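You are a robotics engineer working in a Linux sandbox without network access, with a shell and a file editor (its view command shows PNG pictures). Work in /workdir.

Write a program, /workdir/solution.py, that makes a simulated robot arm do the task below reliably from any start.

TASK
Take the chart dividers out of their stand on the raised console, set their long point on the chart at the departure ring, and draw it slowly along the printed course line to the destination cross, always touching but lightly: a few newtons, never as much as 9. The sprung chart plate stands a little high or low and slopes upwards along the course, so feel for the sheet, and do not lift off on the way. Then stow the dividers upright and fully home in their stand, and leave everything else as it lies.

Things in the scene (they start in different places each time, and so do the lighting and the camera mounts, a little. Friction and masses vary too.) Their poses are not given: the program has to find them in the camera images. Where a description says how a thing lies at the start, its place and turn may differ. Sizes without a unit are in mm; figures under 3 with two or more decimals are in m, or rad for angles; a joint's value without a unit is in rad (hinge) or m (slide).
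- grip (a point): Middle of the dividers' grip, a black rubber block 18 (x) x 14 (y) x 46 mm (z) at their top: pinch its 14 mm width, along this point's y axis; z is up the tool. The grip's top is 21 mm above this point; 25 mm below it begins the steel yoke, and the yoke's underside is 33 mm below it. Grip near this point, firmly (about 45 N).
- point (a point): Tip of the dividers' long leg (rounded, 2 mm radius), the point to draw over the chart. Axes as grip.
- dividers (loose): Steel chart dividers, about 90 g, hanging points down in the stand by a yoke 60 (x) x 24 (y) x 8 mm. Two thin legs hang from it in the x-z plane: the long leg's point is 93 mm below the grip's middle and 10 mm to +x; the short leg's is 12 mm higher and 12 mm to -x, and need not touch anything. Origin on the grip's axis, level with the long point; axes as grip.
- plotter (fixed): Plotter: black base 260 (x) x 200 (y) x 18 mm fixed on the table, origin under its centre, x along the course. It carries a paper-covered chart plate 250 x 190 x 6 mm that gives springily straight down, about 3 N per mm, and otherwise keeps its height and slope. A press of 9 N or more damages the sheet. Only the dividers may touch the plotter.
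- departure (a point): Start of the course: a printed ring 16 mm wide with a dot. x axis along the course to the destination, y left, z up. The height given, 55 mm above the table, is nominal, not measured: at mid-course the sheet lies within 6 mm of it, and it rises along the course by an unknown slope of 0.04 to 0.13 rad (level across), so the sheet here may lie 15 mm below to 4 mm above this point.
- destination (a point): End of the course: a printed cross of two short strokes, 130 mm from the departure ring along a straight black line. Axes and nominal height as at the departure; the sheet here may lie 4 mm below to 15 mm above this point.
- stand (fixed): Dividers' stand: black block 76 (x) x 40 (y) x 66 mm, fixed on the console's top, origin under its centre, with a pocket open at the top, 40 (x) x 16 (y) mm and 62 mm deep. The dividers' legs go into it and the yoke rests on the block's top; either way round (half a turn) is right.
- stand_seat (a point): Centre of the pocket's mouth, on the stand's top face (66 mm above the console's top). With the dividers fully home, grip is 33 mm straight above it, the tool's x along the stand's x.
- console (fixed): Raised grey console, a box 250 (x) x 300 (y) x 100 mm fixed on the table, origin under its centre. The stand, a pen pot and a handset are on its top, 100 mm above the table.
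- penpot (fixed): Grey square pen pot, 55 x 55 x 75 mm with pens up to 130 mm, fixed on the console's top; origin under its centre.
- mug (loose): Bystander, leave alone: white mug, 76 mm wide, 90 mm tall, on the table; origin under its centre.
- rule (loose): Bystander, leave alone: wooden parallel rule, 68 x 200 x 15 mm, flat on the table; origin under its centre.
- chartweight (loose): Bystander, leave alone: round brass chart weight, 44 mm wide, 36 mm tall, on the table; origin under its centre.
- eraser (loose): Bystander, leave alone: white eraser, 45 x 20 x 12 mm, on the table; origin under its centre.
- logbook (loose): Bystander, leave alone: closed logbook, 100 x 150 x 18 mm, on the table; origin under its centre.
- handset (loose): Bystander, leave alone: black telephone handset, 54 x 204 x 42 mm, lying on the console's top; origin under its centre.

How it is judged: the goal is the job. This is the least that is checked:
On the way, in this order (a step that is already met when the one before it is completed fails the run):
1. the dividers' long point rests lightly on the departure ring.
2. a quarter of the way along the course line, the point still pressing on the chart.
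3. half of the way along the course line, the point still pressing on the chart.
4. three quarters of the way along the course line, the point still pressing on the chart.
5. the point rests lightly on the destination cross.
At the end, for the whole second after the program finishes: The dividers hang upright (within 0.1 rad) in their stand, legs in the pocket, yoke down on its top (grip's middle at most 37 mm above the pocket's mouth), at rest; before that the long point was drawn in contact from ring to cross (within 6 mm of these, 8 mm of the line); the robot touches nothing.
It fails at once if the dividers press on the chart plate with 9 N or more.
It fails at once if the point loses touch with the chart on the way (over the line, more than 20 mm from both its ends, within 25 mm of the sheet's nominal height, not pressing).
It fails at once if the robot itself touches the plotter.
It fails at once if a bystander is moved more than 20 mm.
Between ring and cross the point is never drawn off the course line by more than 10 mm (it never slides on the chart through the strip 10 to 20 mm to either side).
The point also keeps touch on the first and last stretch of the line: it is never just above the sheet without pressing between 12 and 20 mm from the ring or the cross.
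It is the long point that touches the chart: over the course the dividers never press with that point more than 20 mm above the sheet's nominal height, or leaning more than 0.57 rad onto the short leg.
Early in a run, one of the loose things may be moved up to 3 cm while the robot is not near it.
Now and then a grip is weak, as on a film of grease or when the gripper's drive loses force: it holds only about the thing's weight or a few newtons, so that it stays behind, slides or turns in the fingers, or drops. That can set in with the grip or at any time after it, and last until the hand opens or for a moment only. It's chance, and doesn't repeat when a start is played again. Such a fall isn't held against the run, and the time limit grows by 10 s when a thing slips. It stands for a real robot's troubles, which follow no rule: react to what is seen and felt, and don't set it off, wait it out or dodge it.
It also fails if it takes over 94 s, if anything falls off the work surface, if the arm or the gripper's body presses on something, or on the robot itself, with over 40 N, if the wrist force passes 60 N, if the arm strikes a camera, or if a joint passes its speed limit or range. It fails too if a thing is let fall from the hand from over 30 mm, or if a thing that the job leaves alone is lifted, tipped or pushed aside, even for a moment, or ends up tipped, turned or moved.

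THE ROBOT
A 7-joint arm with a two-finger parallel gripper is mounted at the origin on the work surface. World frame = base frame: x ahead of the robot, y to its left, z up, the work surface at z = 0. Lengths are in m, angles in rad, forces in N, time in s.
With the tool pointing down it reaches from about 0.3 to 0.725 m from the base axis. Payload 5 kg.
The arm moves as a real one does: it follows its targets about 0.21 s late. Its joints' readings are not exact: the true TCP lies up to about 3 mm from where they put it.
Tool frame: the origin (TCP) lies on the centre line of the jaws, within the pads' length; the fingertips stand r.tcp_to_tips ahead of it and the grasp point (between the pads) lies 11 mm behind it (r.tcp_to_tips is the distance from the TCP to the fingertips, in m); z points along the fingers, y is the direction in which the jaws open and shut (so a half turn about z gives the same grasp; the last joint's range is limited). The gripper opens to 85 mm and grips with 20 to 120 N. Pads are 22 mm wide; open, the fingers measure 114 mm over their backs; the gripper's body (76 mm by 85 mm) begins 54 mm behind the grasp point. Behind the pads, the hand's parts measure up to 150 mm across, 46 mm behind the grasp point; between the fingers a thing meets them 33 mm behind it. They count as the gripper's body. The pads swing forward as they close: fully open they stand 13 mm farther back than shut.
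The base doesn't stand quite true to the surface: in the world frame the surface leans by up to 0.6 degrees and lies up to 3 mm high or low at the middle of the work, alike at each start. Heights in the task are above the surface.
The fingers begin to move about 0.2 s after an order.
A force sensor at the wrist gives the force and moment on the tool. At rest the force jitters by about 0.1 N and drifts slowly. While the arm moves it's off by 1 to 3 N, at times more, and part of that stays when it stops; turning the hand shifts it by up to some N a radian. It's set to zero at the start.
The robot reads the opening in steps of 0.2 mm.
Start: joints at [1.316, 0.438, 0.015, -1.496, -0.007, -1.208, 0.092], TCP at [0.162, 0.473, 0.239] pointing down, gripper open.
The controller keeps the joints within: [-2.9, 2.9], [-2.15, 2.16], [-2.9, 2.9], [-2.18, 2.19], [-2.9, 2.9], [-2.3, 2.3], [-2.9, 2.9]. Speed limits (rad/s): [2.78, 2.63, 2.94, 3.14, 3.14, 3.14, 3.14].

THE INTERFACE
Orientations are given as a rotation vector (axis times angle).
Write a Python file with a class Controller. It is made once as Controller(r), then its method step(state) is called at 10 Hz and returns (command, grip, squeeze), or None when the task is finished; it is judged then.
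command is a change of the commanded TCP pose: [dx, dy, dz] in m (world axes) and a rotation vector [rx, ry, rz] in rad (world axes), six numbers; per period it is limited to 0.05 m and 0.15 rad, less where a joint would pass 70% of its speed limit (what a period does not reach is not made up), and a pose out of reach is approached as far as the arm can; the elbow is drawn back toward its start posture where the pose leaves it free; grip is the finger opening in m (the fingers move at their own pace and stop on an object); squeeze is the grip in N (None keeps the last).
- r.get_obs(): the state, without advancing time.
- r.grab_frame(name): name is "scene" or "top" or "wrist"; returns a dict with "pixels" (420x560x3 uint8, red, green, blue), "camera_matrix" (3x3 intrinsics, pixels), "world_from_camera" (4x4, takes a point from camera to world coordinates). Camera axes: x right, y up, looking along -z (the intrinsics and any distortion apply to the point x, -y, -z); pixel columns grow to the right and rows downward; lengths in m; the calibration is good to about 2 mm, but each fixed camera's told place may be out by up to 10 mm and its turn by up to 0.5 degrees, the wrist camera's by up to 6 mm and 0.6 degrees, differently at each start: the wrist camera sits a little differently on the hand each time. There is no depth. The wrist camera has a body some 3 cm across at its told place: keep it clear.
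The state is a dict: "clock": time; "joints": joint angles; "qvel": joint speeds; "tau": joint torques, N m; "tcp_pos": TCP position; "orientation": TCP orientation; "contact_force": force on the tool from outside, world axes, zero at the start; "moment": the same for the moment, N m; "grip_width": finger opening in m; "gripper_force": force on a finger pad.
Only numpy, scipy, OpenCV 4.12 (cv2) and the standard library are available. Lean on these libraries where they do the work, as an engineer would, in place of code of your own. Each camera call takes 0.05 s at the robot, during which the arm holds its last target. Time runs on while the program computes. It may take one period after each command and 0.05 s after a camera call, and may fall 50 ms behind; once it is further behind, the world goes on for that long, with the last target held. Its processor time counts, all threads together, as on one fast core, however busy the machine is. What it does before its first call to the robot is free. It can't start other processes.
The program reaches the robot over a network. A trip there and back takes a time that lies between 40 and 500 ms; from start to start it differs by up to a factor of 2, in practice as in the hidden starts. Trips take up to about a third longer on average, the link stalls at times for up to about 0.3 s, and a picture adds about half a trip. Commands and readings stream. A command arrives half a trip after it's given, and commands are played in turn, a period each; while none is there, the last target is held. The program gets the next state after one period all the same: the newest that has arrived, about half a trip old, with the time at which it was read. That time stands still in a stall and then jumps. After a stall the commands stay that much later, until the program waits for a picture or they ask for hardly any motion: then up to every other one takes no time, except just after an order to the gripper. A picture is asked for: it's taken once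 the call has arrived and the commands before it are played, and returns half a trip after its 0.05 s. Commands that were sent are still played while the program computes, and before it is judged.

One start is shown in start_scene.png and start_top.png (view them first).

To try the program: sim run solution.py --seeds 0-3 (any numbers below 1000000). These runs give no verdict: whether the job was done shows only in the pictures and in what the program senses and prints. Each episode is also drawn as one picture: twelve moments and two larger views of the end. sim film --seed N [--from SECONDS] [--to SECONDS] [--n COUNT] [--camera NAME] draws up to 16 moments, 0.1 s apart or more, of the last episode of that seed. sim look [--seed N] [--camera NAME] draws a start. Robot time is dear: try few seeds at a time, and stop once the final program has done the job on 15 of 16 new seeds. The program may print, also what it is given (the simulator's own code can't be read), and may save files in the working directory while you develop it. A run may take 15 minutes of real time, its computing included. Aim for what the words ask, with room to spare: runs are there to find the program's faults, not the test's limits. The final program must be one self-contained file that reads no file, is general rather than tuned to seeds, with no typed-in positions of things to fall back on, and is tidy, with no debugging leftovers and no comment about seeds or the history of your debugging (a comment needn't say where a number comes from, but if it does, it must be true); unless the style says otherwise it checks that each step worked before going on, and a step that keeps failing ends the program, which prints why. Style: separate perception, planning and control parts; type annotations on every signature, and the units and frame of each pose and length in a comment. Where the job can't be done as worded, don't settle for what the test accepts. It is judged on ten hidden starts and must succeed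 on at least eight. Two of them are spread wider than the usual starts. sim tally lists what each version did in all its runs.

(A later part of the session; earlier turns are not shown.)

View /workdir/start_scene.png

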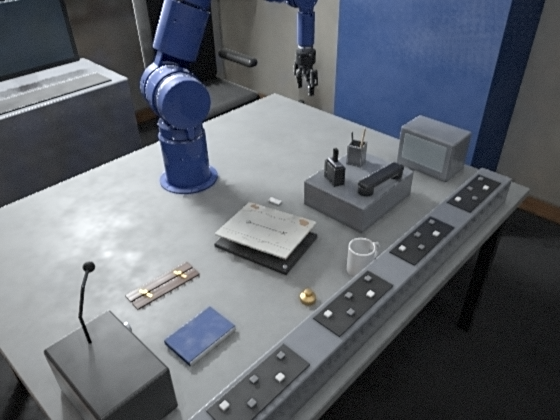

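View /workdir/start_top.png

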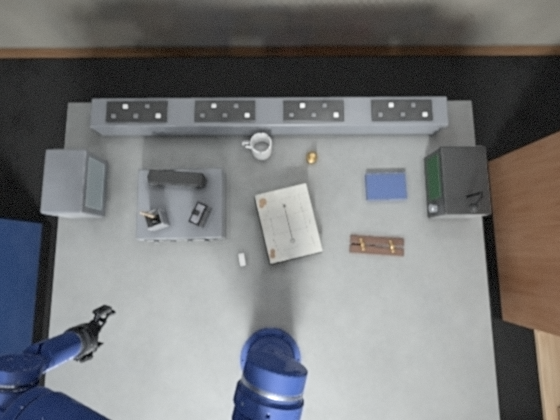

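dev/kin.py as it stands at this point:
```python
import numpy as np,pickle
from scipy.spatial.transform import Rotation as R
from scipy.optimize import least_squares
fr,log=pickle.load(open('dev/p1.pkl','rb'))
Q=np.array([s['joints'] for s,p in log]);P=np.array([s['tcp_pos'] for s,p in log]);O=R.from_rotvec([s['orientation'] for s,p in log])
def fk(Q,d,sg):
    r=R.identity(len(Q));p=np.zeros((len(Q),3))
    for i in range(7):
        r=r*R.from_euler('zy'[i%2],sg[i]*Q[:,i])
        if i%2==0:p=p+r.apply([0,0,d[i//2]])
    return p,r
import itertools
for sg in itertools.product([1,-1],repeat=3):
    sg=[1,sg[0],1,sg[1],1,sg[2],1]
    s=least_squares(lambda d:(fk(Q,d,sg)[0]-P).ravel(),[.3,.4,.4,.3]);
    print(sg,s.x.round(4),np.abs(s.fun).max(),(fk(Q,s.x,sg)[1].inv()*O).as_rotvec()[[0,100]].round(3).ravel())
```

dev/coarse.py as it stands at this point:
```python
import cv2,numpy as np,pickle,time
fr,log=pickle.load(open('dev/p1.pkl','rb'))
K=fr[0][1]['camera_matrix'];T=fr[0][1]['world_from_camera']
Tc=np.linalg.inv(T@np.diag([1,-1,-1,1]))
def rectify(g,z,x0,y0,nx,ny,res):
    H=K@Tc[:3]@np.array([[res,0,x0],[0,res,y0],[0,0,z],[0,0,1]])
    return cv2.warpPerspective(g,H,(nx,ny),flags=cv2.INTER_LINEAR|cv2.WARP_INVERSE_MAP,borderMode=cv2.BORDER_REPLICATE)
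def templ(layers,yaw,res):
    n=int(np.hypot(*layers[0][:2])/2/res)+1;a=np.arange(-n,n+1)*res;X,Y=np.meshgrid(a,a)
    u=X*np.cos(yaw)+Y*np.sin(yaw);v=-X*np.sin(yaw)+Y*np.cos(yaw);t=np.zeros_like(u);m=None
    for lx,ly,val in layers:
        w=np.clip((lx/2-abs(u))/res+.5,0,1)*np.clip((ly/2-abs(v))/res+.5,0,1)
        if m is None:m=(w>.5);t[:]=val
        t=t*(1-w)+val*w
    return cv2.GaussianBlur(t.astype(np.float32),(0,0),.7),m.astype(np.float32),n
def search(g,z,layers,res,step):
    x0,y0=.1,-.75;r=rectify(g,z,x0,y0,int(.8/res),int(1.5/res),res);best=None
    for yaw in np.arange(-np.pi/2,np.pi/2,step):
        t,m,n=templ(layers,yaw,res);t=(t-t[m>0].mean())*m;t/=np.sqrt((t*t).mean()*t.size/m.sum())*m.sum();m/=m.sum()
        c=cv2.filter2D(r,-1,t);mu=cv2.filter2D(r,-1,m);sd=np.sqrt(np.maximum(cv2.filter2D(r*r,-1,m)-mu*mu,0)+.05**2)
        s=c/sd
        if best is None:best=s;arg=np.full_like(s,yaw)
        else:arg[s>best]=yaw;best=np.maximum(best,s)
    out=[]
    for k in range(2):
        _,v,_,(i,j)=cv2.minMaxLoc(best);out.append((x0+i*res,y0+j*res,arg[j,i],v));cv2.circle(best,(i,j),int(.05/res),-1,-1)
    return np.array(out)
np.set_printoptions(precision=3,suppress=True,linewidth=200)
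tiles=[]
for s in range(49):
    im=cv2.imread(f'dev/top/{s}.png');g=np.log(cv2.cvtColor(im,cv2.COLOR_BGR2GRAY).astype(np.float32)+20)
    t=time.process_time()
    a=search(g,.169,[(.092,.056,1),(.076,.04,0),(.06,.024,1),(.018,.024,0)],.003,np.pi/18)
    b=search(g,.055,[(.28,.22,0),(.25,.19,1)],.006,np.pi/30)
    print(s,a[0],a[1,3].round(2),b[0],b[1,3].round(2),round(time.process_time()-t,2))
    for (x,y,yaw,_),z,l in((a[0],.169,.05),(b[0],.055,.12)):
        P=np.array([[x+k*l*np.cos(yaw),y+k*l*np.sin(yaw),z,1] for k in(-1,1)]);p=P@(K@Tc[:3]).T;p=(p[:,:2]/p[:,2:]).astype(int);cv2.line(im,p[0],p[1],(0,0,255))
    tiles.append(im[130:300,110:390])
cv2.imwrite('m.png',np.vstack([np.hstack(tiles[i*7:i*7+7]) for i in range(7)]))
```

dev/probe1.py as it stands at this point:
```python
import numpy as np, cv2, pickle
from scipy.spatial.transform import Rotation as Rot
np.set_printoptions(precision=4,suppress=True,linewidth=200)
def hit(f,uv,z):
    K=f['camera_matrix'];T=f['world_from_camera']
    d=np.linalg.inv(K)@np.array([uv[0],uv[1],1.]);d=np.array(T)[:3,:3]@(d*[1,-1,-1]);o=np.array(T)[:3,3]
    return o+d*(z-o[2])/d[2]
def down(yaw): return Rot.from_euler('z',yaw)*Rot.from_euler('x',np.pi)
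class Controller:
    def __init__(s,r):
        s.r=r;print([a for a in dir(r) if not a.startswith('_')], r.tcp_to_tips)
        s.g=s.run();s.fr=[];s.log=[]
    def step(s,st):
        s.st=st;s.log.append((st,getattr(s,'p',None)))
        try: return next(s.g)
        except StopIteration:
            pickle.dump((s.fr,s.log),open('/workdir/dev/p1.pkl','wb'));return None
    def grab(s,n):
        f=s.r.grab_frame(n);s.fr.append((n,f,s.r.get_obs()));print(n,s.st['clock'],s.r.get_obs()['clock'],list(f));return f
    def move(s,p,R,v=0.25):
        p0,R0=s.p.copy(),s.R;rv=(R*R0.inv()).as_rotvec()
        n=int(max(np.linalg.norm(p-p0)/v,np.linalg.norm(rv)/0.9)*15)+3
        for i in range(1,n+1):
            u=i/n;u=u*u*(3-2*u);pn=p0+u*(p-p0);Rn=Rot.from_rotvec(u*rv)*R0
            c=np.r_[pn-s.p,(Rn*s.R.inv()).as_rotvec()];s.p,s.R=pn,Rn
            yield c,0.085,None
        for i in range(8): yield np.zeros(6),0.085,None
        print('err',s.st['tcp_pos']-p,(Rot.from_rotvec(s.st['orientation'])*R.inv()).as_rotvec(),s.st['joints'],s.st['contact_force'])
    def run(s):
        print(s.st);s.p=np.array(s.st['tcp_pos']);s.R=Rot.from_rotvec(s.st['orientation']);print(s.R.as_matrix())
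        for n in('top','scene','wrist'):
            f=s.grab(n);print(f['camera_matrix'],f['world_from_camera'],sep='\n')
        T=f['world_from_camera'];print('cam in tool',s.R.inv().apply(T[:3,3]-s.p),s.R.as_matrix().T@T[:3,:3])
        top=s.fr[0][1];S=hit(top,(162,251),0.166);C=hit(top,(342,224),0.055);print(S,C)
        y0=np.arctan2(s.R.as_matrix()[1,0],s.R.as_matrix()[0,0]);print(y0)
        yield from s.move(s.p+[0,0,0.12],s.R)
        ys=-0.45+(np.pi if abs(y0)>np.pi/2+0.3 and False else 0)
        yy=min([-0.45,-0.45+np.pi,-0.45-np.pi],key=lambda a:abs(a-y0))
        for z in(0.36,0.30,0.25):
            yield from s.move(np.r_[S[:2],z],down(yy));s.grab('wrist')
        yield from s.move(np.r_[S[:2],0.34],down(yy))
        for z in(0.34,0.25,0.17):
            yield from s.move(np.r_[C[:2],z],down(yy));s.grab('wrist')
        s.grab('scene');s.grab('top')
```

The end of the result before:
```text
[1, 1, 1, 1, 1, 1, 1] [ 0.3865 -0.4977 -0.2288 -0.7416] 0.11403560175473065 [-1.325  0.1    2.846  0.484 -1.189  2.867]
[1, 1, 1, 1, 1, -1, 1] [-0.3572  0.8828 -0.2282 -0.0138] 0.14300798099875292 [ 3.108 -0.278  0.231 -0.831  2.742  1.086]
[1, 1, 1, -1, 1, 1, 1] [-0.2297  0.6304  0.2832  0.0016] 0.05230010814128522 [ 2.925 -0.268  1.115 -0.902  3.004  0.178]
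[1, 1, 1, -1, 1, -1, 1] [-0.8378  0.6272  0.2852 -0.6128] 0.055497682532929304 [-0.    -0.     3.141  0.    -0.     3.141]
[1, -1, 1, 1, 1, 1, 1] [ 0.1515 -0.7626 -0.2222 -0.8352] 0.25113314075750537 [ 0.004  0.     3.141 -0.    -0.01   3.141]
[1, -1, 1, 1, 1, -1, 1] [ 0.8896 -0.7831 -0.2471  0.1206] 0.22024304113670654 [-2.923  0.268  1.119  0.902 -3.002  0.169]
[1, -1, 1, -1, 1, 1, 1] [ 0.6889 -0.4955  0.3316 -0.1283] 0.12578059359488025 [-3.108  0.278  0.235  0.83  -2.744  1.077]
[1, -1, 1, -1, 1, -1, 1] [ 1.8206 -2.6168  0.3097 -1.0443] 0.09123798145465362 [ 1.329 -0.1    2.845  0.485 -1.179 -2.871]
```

```bash
cd /workdir; cat >> dev/kin.py <<'E'
sg=[1,1,1,-1,1,-1,1]
def A(Q):
    r=R.identity(len(Q));cols=[np.tile(np.array([0,0,1.])[None,:,None],(len(Q),1,1))]
    for i in range(7):
        r=r*R.from_euler('zy'[i%2],sg[i]*Q[:,i])
        if i in(1,3,5): cols.append(r.as_matrix()[:,:,[0,2]])
        if i in(2,4): cols.append(r.as_matrix()[:,:,[0,1]])
    return np.concatenate(cols,2).reshape(-1,11)
x=np.linalg.lstsq(A(Q),P.ravel(),rcond=None)[0];print(x.round(4),np.abs(A(Q)@x-P.ravel()).max())
E
python3 dev/kin.py | tail -2
```

```text
[ 0.252  -0.2106  0.4228  0.1218 -0.0544 -0.5289  0.3524  0.5262  0.0111
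 -0.0784  0.3102] 0.029673623832298934
```

```bash
cd /workdir; cat >> dev/kin.py <<'E'
for sg in([1,1,1,-1,1,-1,1],[-1,1,-1,-1,-1,-1,-1],[1,-1,1,1,1,1,1],[1,1,1,-1,1,-1,-1],[1,1,-1,-1,-1,-1,1],[1,1,1,-1,-1,-1,1],[1,1,-1,-1,1,-1,1],[1,1,-1,-1,-1,-1,-1],[1,1,-1,-1,1,-1,-1],[1,1,1,-1,-1,-1,-1]):
    x=np.linalg.lstsq(A(Q),P.ravel(),rcond=None)[0];e=(fk(Q,[0]*4,sg)[1].inv()*O);print(sg,x.round(4),np.abs(A(Q)@x-P.ravel()).max().round(4),(e*e[0].inv()).magnitude().max())
E
python3 dev/kin.py | tail -10
```

```text
[1, 1, 1, -1, -1, -1, 1] [-1.0161 -0.265   0.4658  0.2502  0.065  -1.167   0.3686  1.1947 -0.105
  0.0202 -0.98  ] 0.0226 0.640781011414219
[1, 1, -1, -1, 1, -1, 1] [ 0.6873  0.786   0.6461 -0.7601  0.1586  1.2784  0.2978 -1.2047 -0.1992
  0.049   0.846 ] 0.0282 1.3664144466567005
[1, 1, -1, -1, -1, -1, -1] [ 0.1579  0.7466  0.6817 -0.6791 -0.1202  0.4078  0.3196 -0.3163  0.0773
  0.1216  0.311 ] 0.0221 3.1189470078488566
[1, 1, -1, -1, 1, -1, -1] [ 0.6873  0.786   0.6461 -0.7601  0.1586  1.2784  0.2978 -1.2047 -0.1992
  0.049   0.846 ] 0.0282 3.1172314049743766
[1, 1, 1, -1, -1, -1, -1] [-1.0161 -0.265   0.4658  0.2502  0.065  -1.167   0.3686  1.1947 -0.105
  0.0202 -0.98  ] 0.0226 3.108053365519193
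```

```bash
cd /workdir; cat > dev/kin.py <<'E'
import numpy as np,pickle
from scipy.spatial.transform import Rotation as R
np.set_printoptions(suppress=True,precision=4,linewidth=200)
fr,log=pickle.load(open('dev/p1.pkl','rb'))
Q=np.array([s['joints'] for s,p in log]);P=np.array([s['tcp_pos'] for s,p in log]);O=R.from_rotvec([s['orientation'] for s,p in log])
for sg in([1,1,1,-1,1,-1,1],[1,1,1,-1,1,-1,-1]):
    r=R.identity(len(Q));cols=[r.as_matrix()]
    for i in range(7):
        r=r*R.from_euler('zy'[i%2],sg[i]*Q[:,i]);cols.append(r.as_matrix())
    A=np.concatenate(cols,2).reshape(-1,24)
    x=np.linalg.lstsq(A,P.ravel(),rcond=1e-4)[0];e=r.inv()*O;print(x.reshape(-1,3),np.abs(A@x-P.ravel()).max(),(e*e[0].inv()).magnitude().max())
E
python3 dev/kin.py
```

```text
[[ 0.      0.      0.1655]
 [ 0.      0.0499  0.1655]
 [-0.      0.0499  0.2101]
 [-0.     -0.0413  0.2101]
 [-0.     -0.0413  0.1704]
 [ 0.     -0.0299  0.1704]
 [-0.     -0.0299  0.1754]
 [-0.      0.      0.1754]] 1.3322676295501878e-15 1.0409853659702873e-15
[[-0.     -0.      0.1655]
 [-0.      0.0499  0.1655]
 [ 0.      0.0499  0.2101]
 [-0.     -0.0413  0.2101]
 [-0.     -0.0413  0.1704]
 [ 0.     -0.0299  0.1704]
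 [-0.     -0.0299  0.1754]
 [ 0.     -0.      0.1754]] 8.881784197001252e-16 3.1112403073175545
```

```bash
cd /workdir; cat > dev/perc.py <<'E'
from __future__ import annotations
from dataclasses import dataclass, replace
import cv2, numpy as np
from scipy.optimize import least_squares
from scipy.spatial.transform import Rotation
Array=np.ndarray
SEAT_Z=.166
def pose(p=(0,0,0),rv=(0,0,0)):
    T=np.eye(4);T[:3,:3]=cv2.Rodrigues(np.array(rv,float))[0];T[:3,3]=p;return T
def apply(T,P): return np.asarray(P)@T[:3,:3].T+T[:3,3]
def box(lx,ly,z0,z1): return np.array([(sx*lx/2,sy*ly/2,z) for z in(z1,z0) for sx,sy in((1,1),(-1,1),(-1,-1),(1,-1))])
@dataclass
class View:
    shade:Array;K:Array;T:Array
    @staticmethod
    def of(f):
        g=cv2.cvtColor(f['pixels'],cv2.COLOR_RGB2GRAY).astype(np.float32)
        return View(np.log(g+20),np.array(f['camera_matrix']),np.array(f['world_from_camera'])@np.diag([1,-1,-1,1]))
    def moved(s,D): return replace(s,T=s.T@D)
    def project(s,P):
        c=(np.asarray(P)-s.T[:3,3])@s.T[:3,:3]@s.K.T;return c[...,:2]/c[...,2:]
    def plan(s,c,half,res):
        n=int(half/res);G=np.array([[res,0,c[0]-n*res],[0,res,c[1]-n*res],[0,0,c[2]],[0,0,1]])
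        H=s.K@np.linalg.inv(s.T)[:3]@G
        return cv2.warpPerspective(s.shade,H,(2*n+1,)*2,flags=cv2.INTER_LINEAR|cv2.WARP_INVERSE_MAP,borderMode=cv2.BORDER_REPLICATE)
STAND=[(box(.076,.04,-.066,0),.4),(box(.076,.04,0,0),0),(box(.06,.024,.008,.008),1),(box(.018,.014,.008,.054),0)]
def stand_template(eye,yaw,res):
    n=int(.05/res);t=np.full((2*n+1,)*2,220,np.uint8)
    for P,v in STAND:
        P=apply(pose(rv=(0,0,yaw)),P);q=eye[:2]+(P[:,:2]-eye[:2])*(eye[2]/(eye[2]-P[:,2:]))
        cv2.fillConvexPoly(t,cv2.convexHull(np.int32((q/res+n)*16)),220*v,cv2.LINE_AA,4) if False else None
    S=3;t=np.full(((2*n+1)*S,)*2,1,np.float32)
    for P,v in STAND:
        P=apply(pose(rv=(0,0,yaw)),P);q=eye[:2]+(P[:,:2]-eye[:2])*(eye[2]/(eye[2]-P[:,2:]))
        cv2.fillConvexPoly(t,cv2.convexHull(np.int32(np.round((q/res+n+.5)*S-.5))),v)
    return cv2.GaussianBlur(cv2.resize(t,(2*n+1,)*2,interpolation=cv2.INTER_AREA),(0,0),.7)
def match_stand(v,c,reach,res,yaws):
    im=v.plan(c,.05+reach,res);best=(-1,None,0)
    for yaw in yaws:
        s=cv2.matchTemplate(im,stand_template(v.T[:3,3]-c,yaw,res),cv2.TM_CCOEFF_NORMED);_,m,_,ij=cv2.minMaxLoc(s)
        if m>best[0]:best=(m,c+np.r_[(np.array(ij)-len(s)//2)*res,0],yaw)
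    return best
def stand_candidates(v):
    res=.005;c=np.array([0,0,SEAT_Z]);im=v.plan(c,.8,res);n=len(im)//2
    d=cv2.GaussianBlur(im,(0,0),.04/res)-cv2.GaussianBlur(im,(0,0),.018/res)
    Y,X=(np.indices(im.shape)-n)*res;r=np.hypot(X,Y)
    pk=(d==cv2.dilate(d,np.ones((7,7))))&(d>.04)&(r>.28)&(r<.76)&(X>0)
    o=np.argsort(-d[pk])[:20];out=[match_stand(v,np.array([x,y,SEAT_Z]),.027,.003,np.arange(-np.pi/2,np.pi/2,np.pi/15)) for x,y in zip(X[pk][o],Y[pk][o])]
    return sorted(out,key=lambda a:-a[0])
def outline(lx,ly,z,pol,eye,maxside,h,step=.003):
    """samples on a rectangle's sides: points, tangents, inward brightening"""
    c=box(lx,ly,z,z)[:4];P=[];Tn=[];N=[]
    for a,b in zip(c,np.roll(c,-1,0)):
        L=np.linalg.norm(b-a);t=(b-a)/L;out=np.array([t[1],-t[0],0])
        if (eye-a)@out/(eye[2]-z)*h>maxside: continue
        for u in np.arange(.003,L-.0025,step):P.append(a+u*t);Tn.append(t);N.append(out*pol)
    return np.array(P).reshape(-1,3),np.array(Tn).reshape(-1,3),np.array(N).reshape(-1,3)
def find_edges(v,P,Tn,N,w):
    """N points to the brighter side"""
    p=v.project(P);t=v.project(P+Tn*1e-3)-p;t/=np.linalg.norm(t,axis=1)[:,None];n=t[:,::-1]*[1,-1]
    n*=np.sign(((v.project(P+N*1e-3)-p)*n).sum(1))[:,None]
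    s=np.arange(-w-1,w+1.01,.5);g=p[:,None,None]+n[:,None,None]*s[None,:,None,None]+t[:,None,None]*np.arange(-2,3)[None,None,:,None]
    g=g.astype(np.float32).reshape(len(P),-1,2)
    pr=np.exp(cv2.remap(v.shade,g,None,cv2.INTER_LINEAR,borderMode=cv2.BORDER_REPLICATE)).reshape(len(P),len(s),5).mean(2)
    d=(pr[:,2:]-pr[:,:-2]);k=d[:,1:-1].argmax(1)+1;i=np.arange(len(P));a,b,c=d[i,k-1],d[i,k],d[i,k+1]
    off=s[k+1]+.25*(a-c)/np.minimum(a-2*b+c,-1e-6)
    ok=(b>.05*pr[i,k+1])&(b>=a)&(b>=c)
    return ok,p+n*off[:,None],n
def stand_frames(x):
    S=pose(x[:3],(0,0,x[3]));return S,S@pose((x[4],x[5],0),(0,0,x[6]))
def fit_stand(views,guesses):
    """guesses: per view (pos,yaw)"""
    obs=[]
    def measure(v,frames,w):
        o=[]
        for k,(F,(lx,ly,z,pol,h)) in enumerate(zip(frames,((.076,.04,0,1,.066),(.06,.024,.008,-1,.008)))):
            P,Tn,N=outline(lx,ly,z,pol,apply(np.linalg.inv(F),v.T[:3,3]),.002 if k else 1,h)
            ok,q,n=find_edges(v,apply(F,P),Tn@F[:3,:3].T,N@F[:3,:3].T,w);o.append((P[ok],q[ok],n[ok]))
        return o
    def res(x):
        D=pose(x[7:10],x[10:13]);F=stand_frames(x);r=[]
        for v,o in zip(views,obs):
            v=v.moved(D)
            for f,(P,q,n) in zip(F,o):r.append(((v.project(apply(f,P))-q)*n).sum(1))
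        return np.concatenate(r+[(x-x0)/sig*2])
    p,yaw=guesses[-1];x0=np.r_[p[:2],SEAT_Z,yaw,np.zeros(9)];sig=np.r_[1,1,.003,1,.004,.004,.1,[.003]*3,[.005]*3]
    obs=[measure(v,stand_frames(np.r_[p,y,0,0,0]),7) for v,(p,y) in zip(views,guesses)];x=x0
    for w in(3,2,0):
        s=least_squares(res,x,loss='soft_l1',f_scale=.7,x_scale=sig.clip(0,.01),max_nfev=12);x=s.x
        if w:obs=[measure(v.moved(pose(x[7:10],x[10:13])),stand_frames(x),w) for v in views]
    return x,s.fun,obs
E
cat > dev/t1.py <<'E'
import sys,pickle,time;sys.path.insert(0,'dev')
from perc import *
np.set_printoptions(precision=4,suppress=True,linewidth=200)
fr,log=pickle.load(open('dev/p1.pkl','rb'))
tiles=[]
for s in range(49):
    im=cv2.imread(f'dev/top/{s}.png');v=View.of({**fr[0][1],'pixels':im[...,::-1].copy()});t=time.process_time();c=stand_candidates(v)
    o=[a[0] for a in c if np.linalg.norm(a[1]-c[0][1])>.04]
    print(s,len(c),round(c[0][0],2),round(o[0],2),c[0][1],round(c[0][2],2),round(time.process_time()-t,2))
    _,p,yaw=c[0];q=v.project([p+k*.05*np.array([np.cos(yaw),np.sin(yaw),0]) for k in(-1,1)]).astype(int);cv2.line(im,q[0],q[1],(0,0,255));tiles.append(im[130:300,110:300])
cv2.imwrite('m.png',np.vstack([np.hstack(tiles[i*7:i*7+7]) for i in range(7)]))
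_,p,yaw=stand_candidates(View.of(fr[0][1]))[0]
vs=[View.of(fr[i][1]) for i in(3,4,5)];t=time.process_time();g=[match_stand(v,p,.03,.001,yaw+np.arange(-.3,.31,.05)) for v in vs];print(g,time.process_time()-t)
x,f,obs=fit_stand(vs,[a[1:] for a in g]);print(x,f.std(),len(f),time.process_time()-t)
E
python3 dev/t1.py
```

View /workdir/m.png

```text
0 20 0.89 0.76 [0.396 0.352 0.166] -0.31 0.16
1 20 0.71 0.7 [0.555 0.267 0.166] 1.36 0.16
2 20 0.82 0.73 [0.482 0.314 0.166] 0.1 0.16
3 20 0.83 0.77 [0.535 0.232 0.166] -0.1 0.16
4 20 0.8 0.73 [0.402 0.412 0.166] 0.31 0.16
5 20 0.76 0.68 [0.554 0.294 0.166] 0.52 0.16
6 20 0.72 0.7 [ 0.431 -0.494  0.166] 1.36 0.16
7 20 0.8 0.78 [0.464 0.103 0.166] -0.1 0.16
8 18 0.86 0.81 [0.509 0.404 0.166] -0.31 0.14
9 20 0.69 0.66 [ 0.475 -0.249  0.166] -1.57 0.16
10 20 0.87 0.69 [0.601 0.213 0.166] 0.31 0.15
11 20 0.82 0.76 [0.474 0.207 0.166] -0.1 0.15
12 20 0.75 0.69 [0.414 0.437 0.166] -0.1 0.16
13 19 0.8 0.69 [0.455 0.255 0.166] 0.1 0.15
14 18 0.83 0.61 [0.592 0.347 0.166] 0.31 0.14
15 20 0.69 0.65 [ 0.418 -0.432  0.166] 1.15 0.16
16 20 0.69 0.67 [0.489 0.404 0.166] 0.31 0.16
17 20 0.92 0.78 [0.5   0.42  0.166] 0.31 0.16
18 20 0.69 0.67 [ 0.446 -0.441  0.166] 1.15 0.16
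19 20 0.84 0.77 [0.532 0.337 0.166] 0.31 0.16
20 19 0.79 0.77 [0.548 0.388 0.166] -1.57 0.14
21 20 0.88 0.63 [0.571 0.399 0.166] -0.31 0.15
22 20 0.81 0.7 [0.508 0.379 0.166] -0.1 0.15
23 20 0.77 0.75 [0.541 0.21  0.166] -0.1 0.16
24 20 0.8 0.76 [0.526 0.331 0.166] -1.36 0.15
25 18 0.71 0.7 [0.499 0.295 0.166] 0.1 0.14
26 19 0.86 0.78 [0.48  0.199 0.166] -0.1 0.15
27 20 0.86 0.79 [0.513 0.262 0.166] 0.52 0.15
28 20 0.82 0.76 [0.52  0.351 0.166] -0.31 0.16
29 20 0.81 0.76 [0.555 0.315 0.166] 0.31 0.16
30 20 0.76 0.72 [0.42  0.316 0.166] -0.1 0.15
31 20 0.86 0.76 [0.438 0.374 0.166] -0.31 0.15
32 20 0.83 0.79 [0.505 0.198 0.166] 0.31 0.15
33 20 0.91 0.7 [0.56  0.338 0.166] -0.1 0.16
34 20 0.75 0.74 [0.598 0.379 0.166] -1.57 0.16
35 20 0.74 0.69 [0.566 0.294 0.166] 0.52 0.15
36 20 0.82 0.78 [0.556 0.324 0.166] 0.31 0.16
37 20 0.73 0.72 [0.578 0.204 0.166] 1.36 0.16
38 20 0.7 0.67 [0.568 0.23  0.166] -1.57 0.16
39 20 0.78 0.78 [0.427 0.145 0.166] -0.1 0.15
40 20 0.77 0.66 [0.583 0.279 0.166] -1.57 0.16
41 18 0.85 0.7 [0.553 0.123 0.166] -0.1 0.13
42 20 0.75 0.73 [0.399 0.451 0.166] 0.31 0.15
43 20 0.88 0.79 [0.498 0.426 0.166] -0.1 0.15
44 20 0.84 0.77 [0.537 0.277 0.166] 0.1 0.15
45 20 0.72 0.67 [0.6   0.31  0.166] -1.36 0.15
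46 20 0.77 0.71 [0.427 0.267 0.166] 0.1 0.15
47 20 0.86 0.79 [0.464 0.417 0.166] 0.31 0.15
48 20 0.84 0.73 [0.516 0.233 0.166] -0.31 0.15
[(0.8701879978179932, array([0.388, 0.351, 0.166]), np.float64(-0.3141592653589789)), (0.8694433569908142, array([0.387, 0.352, 0.166]), np.float64(-0.3641592653589789)), (0.8843764662742615, array([0.388, 0.352, 0.166]), np.float64(-0.3141592653589789))] 0.05298538100000094
[ 0.3892  0.3522  0.1631 -0.3316 -0.0001  0.      0.0019  0.      0.0003 -0.002  -0.0008  0.0038  0.0006] 0.3877518662208536 381 0.09706619800000027
```

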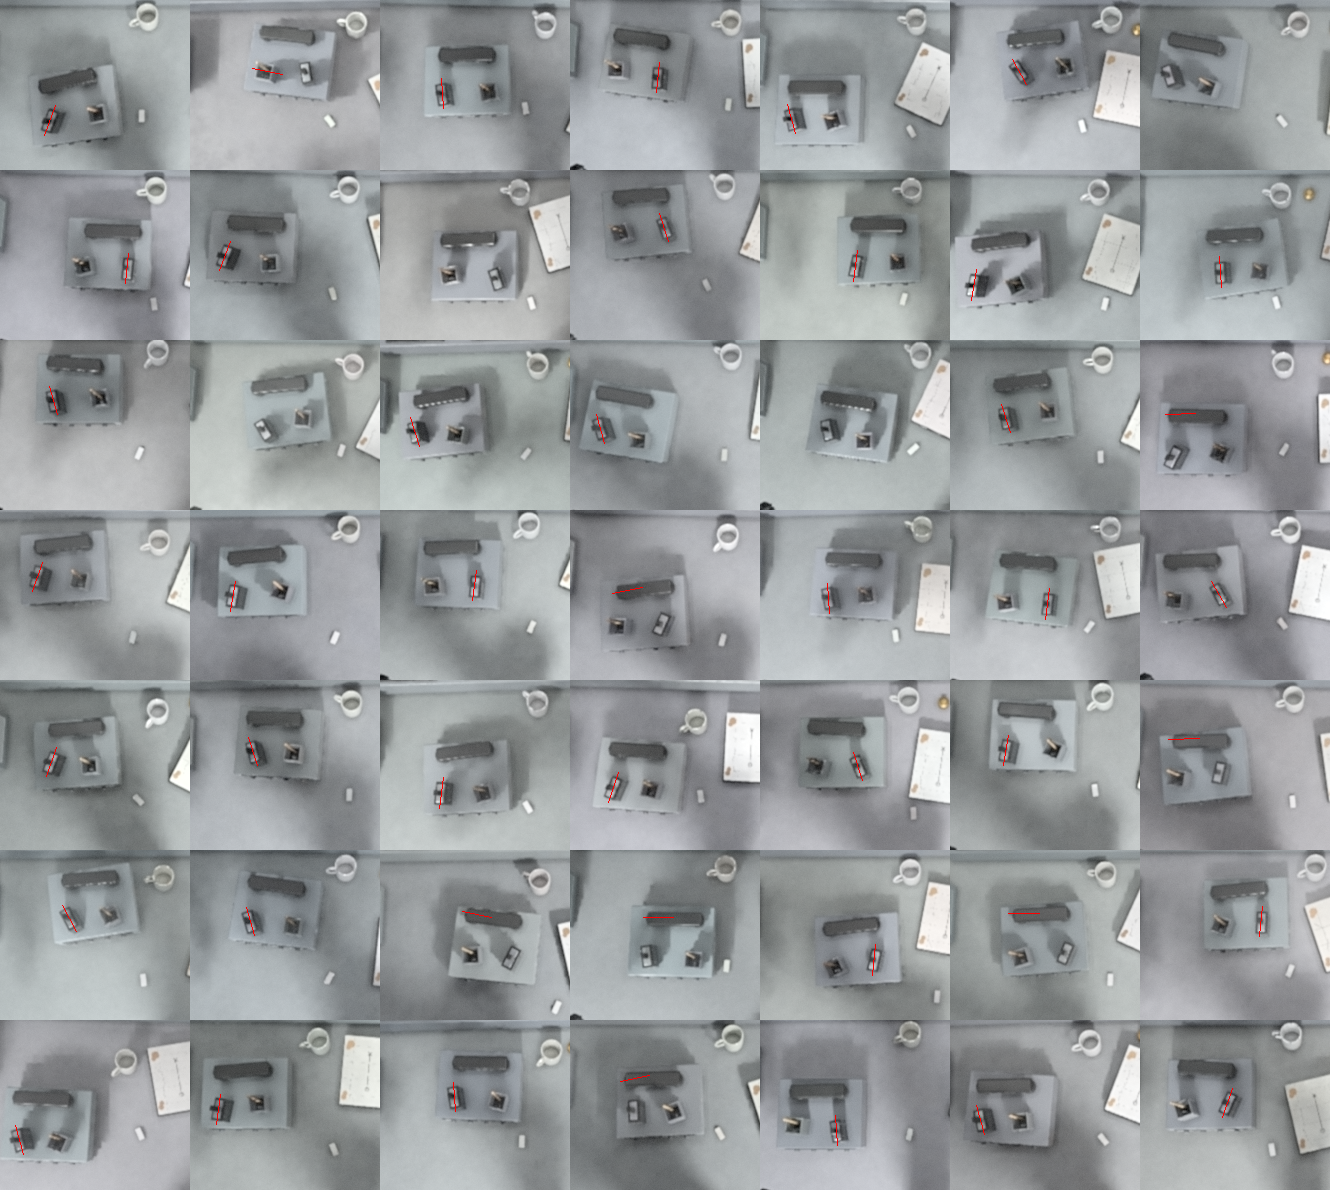

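```bash
cd /workdir; python3 - <<'E'
s=open('dev/perc.py').read()
a=s.index('    def plan(');b=s.index('def stand_candidates')
s=s[:a]+'''    def plan(s,F,half,res):
        nx,ny=(int(round(h/res)) for h in half);G=np.array([[res,0,-nx*res],[0,res,-ny*res],[0,0,0],[0,0,1]])
        H=s.K@np.linalg.inv(s.T)[:3]@F@G
        return cv2.warpPerspective(s.shade,H,(2*nx+1,2*ny+1),flags=cv2.INTER_LINEAR|cv2.WARP_INVERSE_MAP,borderMode=cv2.BORDER_REPLICATE)
STAND=[(box(.076,.04,-.066,0),.4),(box(.076,.04,0,0),0),(box(.06,.024,.008,.008),1),(box(.018,.014,.008,.054),0)]
def stand_template(eye,half,res):
    n=np.round(np.array(half)/res).astype(int)
    S=3;t=np.full((2*n[::-1]+1)*S,1,np.float32)
    for P,v in STAND:
        q=eye[:2]+(P[:,:2]-eye[:2])*(eye[2]/(eye[2]-P[:,2:]))
        cv2.fillConvexPoly(t,cv2.convexHull(np.int32(np.round((q/res+n+.5)*S-.5))),v)
    return cv2.GaussianBlur(cv2.resize(t,2*n+1,interpolation=cv2.INTER_AREA),(0,0),.7)
def match_stand(v,c,reach,res,yaws):
    best=(-1,None,0);half=np.array([.051,.033]);m=int(round(.015/res))
    for yaw in yaws:
        F=pose(c,(0,0,yaw));im=v.plan(F,half+reach,res);t=stand_template(apply(np.linalg.inv(F),v.T[:3,3]),half,res)
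        s=(cv2.matchTemplate(im,t,cv2.TM_CCOEFF_NORMED)+cv2.matchTemplate(im[m:-m,m:-m],t[m:-m,m:-m],cv2.TM_CCOEFF_NORMED))/2;_,sc,_,ij=cv2.minMaxLoc(s)
        if sc>best[0]:best=(sc,apply(F,np.r_[(np.array(ij)-np.array(s.shape[::-1])//2)*res,0]),yaw)
    return best
'''+s[b:].replace('v.plan(c,.8,res)','v.plan(pose(c),(.8,.8),res)').replace('np.pi/15','np.pi/20')
open('dev/perc.py','w').write(s)
E
python3 dev/t1.py
```

View /workdir/m.png

```text
0 20 0.85 0.45 [0.3966 0.3505 0.166 ] -0.31 0.18
1 20 0.75 0.5 [0.5497 0.1412 0.166 ] 0.16 0.17
2 20 0.75 0.51 [0.4802 0.3164 0.166 ] 0.16 0.18
3 20 0.8 0.58 [0.535 0.235 0.166] 0.0 0.18
4 20 0.68 0.49 [0.4013 0.4114 0.166 ] 0.31 0.18
5 20 0.76 0.53 [0.5554 0.2965 0.166 ] 0.63 0.18
6 20 0.77 0.5 [0.5461 0.4259 0.166 ] 0.47 0.17
7 20 0.75 0.56 [0.4643 0.1033 0.166 ] -0.16 0.17
8 18 0.89 0.58 [0.5083 0.4057 0.166 ] -0.31 0.15
9 20 0.71 0.59 [0.4309 0.1393 0.166 ] 0.31 0.17
10 20 0.86 0.51 [0.5996 0.2129 0.166 ] 0.31 0.18
11 20 0.78 0.52 [0.476  0.2078 0.166 ] -0.16 0.18
12 20 0.75 0.52 [0.4124 0.4385 0.166 ] -0.16 0.18
13 19 0.82 0.51 [0.4527 0.2548 0.166 ] 0.16 0.17
14 18 0.83 0.5 [0.5904 0.3493 0.166 ] 0.31 0.16
15 20 0.74 0.52 [0.4954 0.2804 0.166 ] 0.47 0.18
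16 20 0.73 0.51 [0.4895 0.4066 0.166 ] 0.31 0.18
17 20 0.9 0.54 [0.5011 0.4211 0.166 ] 0.31 0.18
18 20 0.71 0.53 [0.4935 0.3    0.166 ] 0.31 0.17
19 20 0.83 0.52 [0.5327 0.3398 0.166 ] 0.16 0.17
20 19 0.75 0.49 [0.408  0.4048 0.166 ] -0.31 0.16
21 20 0.9 0.64 [0.5733 0.4007 0.166 ] -0.31 0.17
22 20 0.89 0.51 [0.5088 0.3787 0.166 ] -0.16 0.17
23 20 0.71 0.51 [0.538 0.21  0.166] 0.0 0.17
24 20 0.81 0.55 [0.4149 0.221  0.166 ] -0.47 0.17
25 18 0.78 0.51 [0.4992 0.2973 0.166 ] 0.16 0.15
26 19 0.8 0.5 [0.4784 0.1994 0.166 ] -0.16 0.16
27 20 0.82 0.51 [0.5129 0.2622 0.166 ] 0.47 0.16
28 20 0.88 0.52 [0.519  0.3538 0.166 ] -0.31 0.17
29 20 0.85 0.57 [0.5532 0.3152 0.166 ] 0.31 0.17
30 20 0.83 0.51 [0.42  0.319 0.166] 0.0 0.17
31 20 0.83 0.6 [0.4387 0.3764 0.166 ] -0.31 0.17
32 20 0.81 0.62 [0.5052 0.1976 0.166 ] 0.47 0.17
33 20 0.9 0.49 [0.5599 0.3382 0.166 ] -0.16 0.17
34 20 0.8 0.5 [0.4868 0.2602 0.166 ] -0.31 0.17
35 20 0.73 0.47 [0.5655 0.297  0.166 ] 0.47 0.17
36 20 0.83 0.46 [0.5556 0.3246 0.166 ] 0.31 0.17
37 20 0.75 0.55 [0.4369 0.0907 0.166 ] -0.47 0.17
38 20 0.73 0.49 [0.4433 0.2682 0.166 ] 0.16 0.17
39 20 0.82 0.58 [0.4268 0.1449 0.166 ] -0.16 0.17
40 20 0.74 0.57 [0.4521 0.1437 0.166 ] -0.31 0.17
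41 18 0.83 0.45 [0.55  0.123 0.166] 0.0 0.15
42 20 0.76 0.48 [0.4004 0.4538 0.166 ] 0.31 0.17
43 20 0.87 0.45 [0.4983 0.4257 0.166 ] -0.16 0.17
44 20 0.86 0.53 [0.5377 0.2798 0.166 ] 0.16 0.17
45 20 0.5 0.48 [0.166 0.727 0.166] 0.0 0.17
46 20 0.66 0.51 [0.4252 0.2664 0.166 ] 0.16 0.17
47 20 0.88 0.57 [0.4626 0.4185 0.166 ] 0.16 0.17
48 20 0.89 0.47 [0.5155 0.2324 0.166 ] -0.47 0.17
[(0.8695996999740601, array([0.3874, 0.3514, 0.166 ]), np.float64(-0.31415926535897937)), (0.8476740121841431, array([0.3874, 0.3518, 0.166 ]), np.float64(-0.36415926535897936)), (0.870744526386261, array([0.3874, 0.3518, 0.166 ]), np.float64(-0.36415926535897936))] 0.05382283199999982
[ 0.3892  0.3522  0.1631 -0.3317 -0.0001  0.      0.0019  0.      0.0003 -0.002  -0.0008  0.0037  0.0006] 0.38711062138246743 381 0.09890595199999908
```

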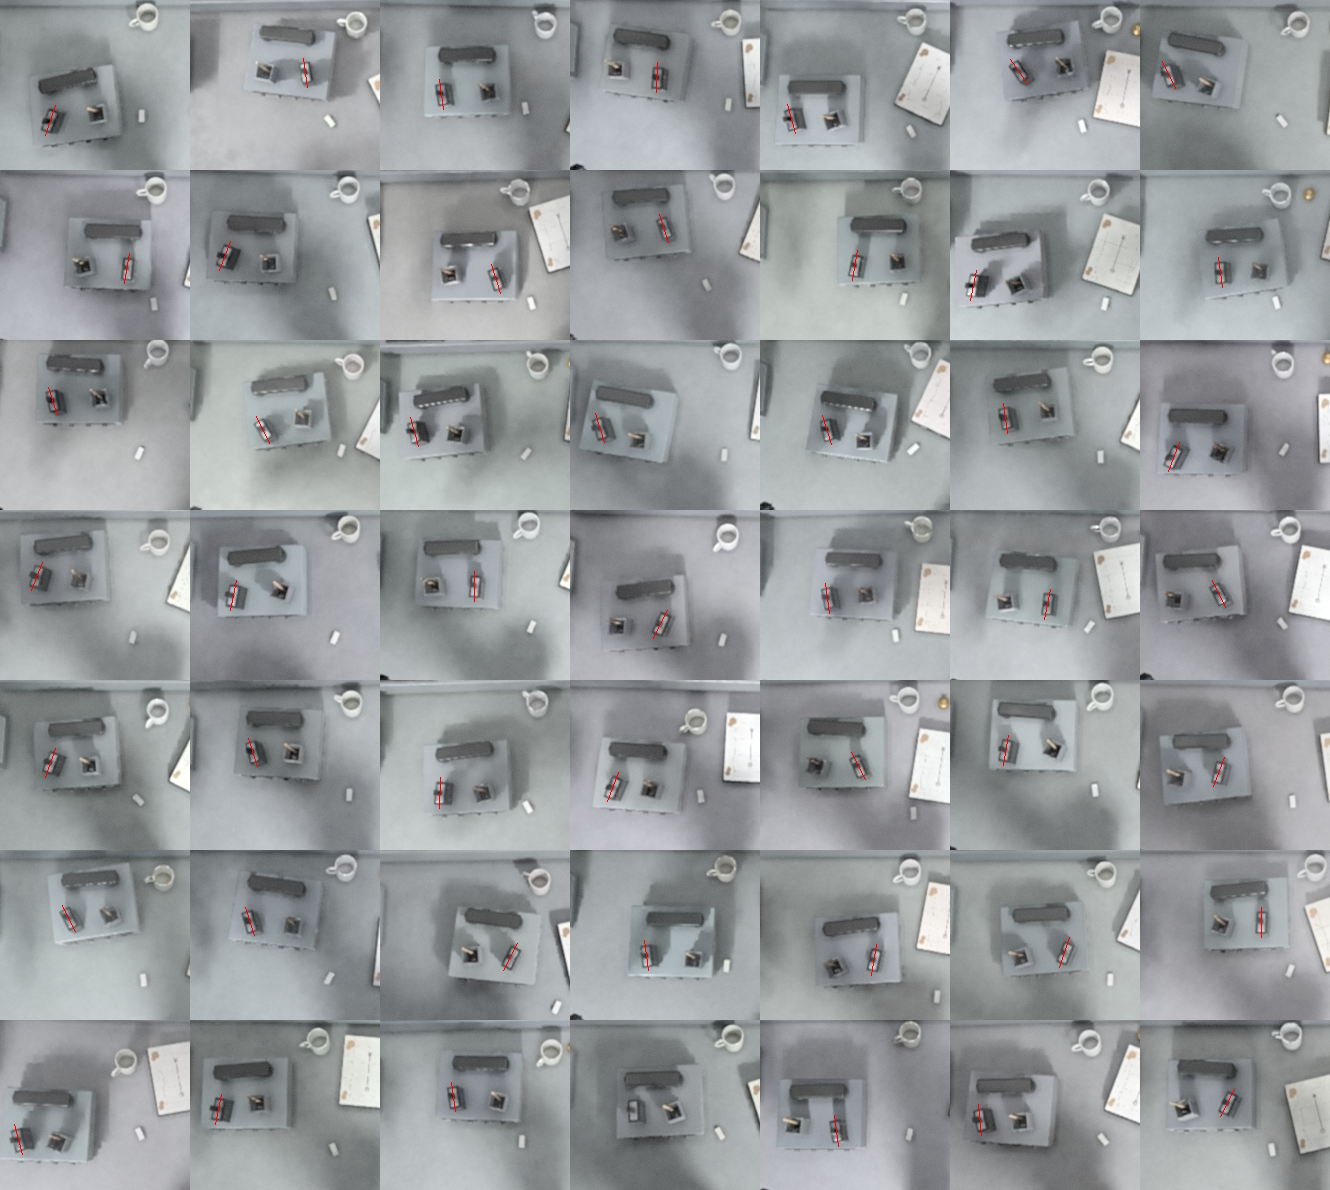

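```bash
cd /workdir; cat >> dev/perc.py <<'E'
def mark_template(kind,res):
    a=np.arange(-int(.011/res),int(.011/res)+1)*res;X,Y=np.meshgrid(a,a);r=np.hypot(X,Y)
    d=np.minimum(abs(r-.007),r) if kind=='ring' else np.maximum(np.minimum(abs(X-Y),abs(X+Y))/2**.5,r-.008)
    return (1-np.exp(-(d/.0012)**2)).astype(np.float32)
def find_mark(v,F,kind,reach):
    res=.0005;im=v.plan(F,(.011+reach,)*2,res);s=cv2.matchTemplate(im,mark_template(kind,res),cv2.TM_CCOEFF_NORMED);_,sc,_,ij=cv2.minMaxLoc(s)
    return sc,apply(F,np.r_[(np.array(ij)-np.array(s.shape[::-1])//2)*res,0])
E
cat > dev/probe2.py <<'E'
import sys;sys.path.insert(0,'/workdir/dev')
import numpy as np, cv2, pickle
from perc import *
from scipy.spatial.transform import Rotation as Rot
np.set_printoptions(precision=4,suppress=True,linewidth=200)
def down(yaw): return Rot.from_euler('z',yaw)*Rot.from_euler('x',np.pi)
class Controller:
    def __init__(s,r):
        s.r=r;s.g=s.run();s.fr=[];s.log=[];s.w=.085;s.sq=45
    def step(s,st):
        s.st=st;s.log.append((st,getattr(s,'p',None)))
        try: return next(s.g),s.w,s.sq
        except Exception as e:
            print(repr(e));pickle.dump((s.fr,s.log),open('/workdir/dev/p2.pkl','wb'));return None
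    def grab(s,n):
        f=s.r.grab_frame(n);s.fr.append((n,f,s.r.get_obs()));return View.of(f)
    def wait(s,n):
        for i in range(n): yield np.zeros(6)
    def d(s,d):
        s.p=s.p+d;return np.r_[d,0,0,0]
    def move(s,p,R,v=0.3,w=6):
        p0,R0=s.p.copy(),s.R;rv=(R*R0.inv()).as_rotvec()
        n=int(max(np.linalg.norm(p-p0)/v,np.linalg.norm(rv)/1.2)*15)+3
        for i in range(1,n+1):
            u=i/n;u=u*u*(3-2*u);pn=p0+u*(p-p0);Rn=Rot.from_rotvec(u*rv)*R0
            c=np.r_[pn-s.p,(Rn*s.R.inv()).as_rotvec()];s.p,s.R=pn,Rn
            yield c
        yield from s.wait(w)
        print(round(s.st['clock'],1),'err',s.st['tcp_pos']-p,(Rot.from_rotvec(s.st['orientation'])*R.inv()).as_rotvec(),s.st['contact_force'])
    def run(s):
        s.p=np.array(s.st['tcp_pos']);s.R=Rot.from_rotvec(s.st['orientation'])
        top=s.grab('top');s.grab('scene');_,S,yaw=stand_candidates(top)[0];C=np.array([.485,-.264,.055]);cy=-.5
        yield from s.move(s.p+[0.03,0,0.07],s.R,w=0)
        vs=[];gs=[]
        for y,z in((yaw+1.7,.31),(yaw,.31),(yaw,.24)):
            yield from s.move(np.r_[S[:2],z],down(y));v=s.grab('wrist');vs.append(v);g=match_stand(v,S,.03,.001,yaw+np.arange(-.25,.26,.05));print(g);gs.append(g[1:])
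        x,f,obs=fit_stand(vs,gs);print(x,f.std());D=pose(x[7:10],x[10:13]);G=stand_frames(x)[1];yaw=x[3]+x[6]
        g=apply(G,[0,0,.033-.011+.001]);s.w=.04
        yield from s.move(g+[0,0,.04],down(yaw),w=0)
        yield from s.move(g,down(yaw),.06);s.grab('wrist');s.w=0
        yield from s.wait(12);s.grab('wrist');print(s.st)
        yield from s.move(g+[0,0,.075],down(yaw),.08);s.grab('wrist');s.grab('scene')
        yield from s.move(np.r_[g[:2],.34],down(yaw),w=0)
        yield from s.move(np.r_[C[:2],.34],down(.82),w=0)
        yield from s.move(np.r_[C[:2]+[.05,-.04],.18],down(.82));s.grab('wrist');s.grab('scene')
        Rc=down(cy+np.pi/2)
        yield from s.move(np.r_[C[:2],.18]-Rc.apply([.04,0,0]),Rc);v=s.grab('wrist').moved(D);s.grab('scene')
        F=pose(C,(0,0,cy));a=find_mark(v,F@pose((-.065,0,-.005)),'ring',.025);b=find_mark(v,F@pose((.065,0,.005)),'cross',.025);print(a,b,np.linalg.norm(a[1]-b[1]))
        a,b=a[1],b[1]
        yield from s.move(np.r_[a[:2],.155]-Rc.apply([.01,0,0]),Rc,.1,15);s.grab('wrist')
        f0=np.mean([l[0]['contact_force'][2] for l in s.log[-8:]])
        while s.st['contact_force'][2]-f0<.8 and s.p[2]>.11: yield s.d(np.array([0,0,-.00025]))
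        t=(b-a)/np.linalg.norm((b-a)[:2]);t[2]=0
        def dz(): return np.array([0,0,(s.st['contact_force'][2]-f0-3.5)/3000*.12])
        for i in range(20): yield s.d(dz())
        s.grab('wrist');s.grab('scene')
        for i in range(130):
            yield s.d(dz()+t*.001+[0,0,.000085])
            if i==65:s.grab('wrist')
        for i in range(12): yield s.d(dz())
        s.grab('wrist')
        yield from s.move(s.p+[0,0,.03],Rc,.08,10)
        yield from s.move(np.r_[s.p[:2],.34],Rc,w=0)
        yield from s.move(np.r_[g[:2],.34],down(yaw),w=0)
        yield from s.move(g+[0,0,.075],down(yaw));s.grab('wrist')
        yield from s.move(g+[0,0,.003],down(yaw),.04)
        f0=s.st['contact_force'][2]
        while s.st['contact_force'][2]-f0<2 and s.p[2]>g[2]-.004: yield s.d(np.array([0,0,-.0003]))
        yield from s.wait(6);s.w=.05;yield from s.wait(8)
        yield from s.move(g+[0,0,.06],down(yaw),.1);s.grab('wrist')
E
sim run dev/probe2.py --seeds 0
```

```text
seed 0: ran (66.55 s, 0.23 s of it while the program computed)
  peaks (forces smoothed over 0.04 s; joint_speed as a share of its limit): {'wrist_N': 15.58, 'joint_speed': 0.38}
  printed:
    1.0 err [-0.0117  0.0004 -0.029 ] [-0.0004  0.0015 -0.0039] [ 0.4952  0.1594 -0.0334]
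    3.0 err [-0.0008  0.0012  0.0008] [0.0026 0.0002 0.0012] [-0.3081 -0.2423  0.1227]
    (0.8667433261871338, array([0.3846, 0.3491, 0.166 ]), np.float64(-0.31415926535897937))
    6.2 err [-0.0004  0.001  -0.0007] [-0.0024  0.0018  0.0014] [ 0.6842 -1.0523 -0.0672]
    (0.8351829051971436, array([0.3817, 0.3532, 0.166 ]), np.float64(-0.31415926535897937))
    7.5 err [0.0003 0.0003 0.0008] [-0.0004 -0.0013 -0.0001] [ 0.9756 -1.2058  0.0331]
    (0.8171769380569458, array([0.3814, 0.3523, 0.166 ]), np.float64(-0.31415926535897937))
    [ 0.3849  0.3526  0.165  -0.3289 -0.0004  0.0002 -0.0018 -0.0038 -0.0028 -0.005   0.0004  0.0117  0.0009] 0.5196851899088395
    8.0 err [ 0.0112 -0.0031  0.0076] [-0.003   0.0009  0.0081] [ 0.8664 -1.3147  0.1035]
    9.9 err [ 0.0001  0.0002 -0.0001] [-0.0014 -0.0004 -0.    ] [ 0.7219 -1.3053  0.0832]
    {'clock': 11.2333, 'joints': array([ 0.8271,  0.5394, -0.0025, -1.4952,  0.0001, -1.1072,  1.1561]), 'qvel': array([-0.0074, -0.003 ,  0.0108, -0.0055, -0.0064,  0.0234,  0.005 ]), 'tau': array([-17.8213, -97.392 ,  11.6532,   6.0332,  -5.4609,   5.9605,   0.8426]), 'tcp_pos': array([0.3845, 0.353 , 0.1884]), 'orientation': array([ 3.098 , -0.517 ,  0.0014]), 'contact_force': array([ 0.2247, -1.611 , -0.9273]), 'moment': array([-0.0834,  0.0252, -0.0074]), 'gripper_force': 43.74861001968384, 'grip_width': 0.013365}
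    13.7 err [0.0001 0.0003 0.0004] [-0.0006 -0.0011 -0.    ] [ 0.6515 -1.2321 -0.875 ]
    14.5 err [ 0.0005  0.0008 -0.0294] [ 0.0002 -0.0019  0.0001] [ 0.8078 -1.3208 -0.8888]
    17.9 err [-0.0046  0.0133  0.0044] [-0.0018 -0.0058 -0.0302] [ 0.2739  0.0691 -0.2789]
    19.6 err [0.0003 0.0003 0.0015] [ 0.0003 -0.0019  0.0011] [ 0.4612  0.2854 -0.5756]
    21.1 err [ 0.0003  0.0002 -0.0007] [ 0.0017  0.0011 -0.0003] [ 0.1659  0.2002 -0.845 ]
    (0.927213728427887, array([ 0.4239, -0.2329,  0.05  ])) (0.8544889092445374, array([ 0.5441, -0.2946,  0.06  ])) 0.13541510255506956
    24.3 err [-0.0006  0.0006  0.0011] [ 0.0009 -0.0011 -0.0002] [ 0.2186 -0.1253 -0.9219]
    50.4 err [0.0001 0.0002 0.0005] [ 0.0007 -0.0005 -0.0001] [ 0.2121  0.0682 -0.8665]
    51.5 err [ 0.0008 -0.0001 -0.0463] [ 0.     -0.0015  0.    ] [ 0.8348  0.2543 -0.8301]
    55.1 err [ 0.005  -0.026   0.0042] [ 0.0065 -0.0076  0.0444] [ 0.98   -1.5706 -0.6858]
    56.3 err [0.0005 0.0007 0.0021] [-0.0001 -0.0026  0.0001] [ 0.8638 -1.1074 -0.8871]
    60.1 err [0.0001 0.0002 0.0005] [-0.0006 -0.0011  0.    ] [ 1.1093 -1.1528 -0.8218]
    65.1 err [0.     0.0003 0.0003] [-0.0007 -0.0008 -0.0002] [ 0.8183 -1.1454 -0.    ]
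    StopIteration()
seed 0 drawn, picture: /workdir/pics/film_2_0.png
1 run
```

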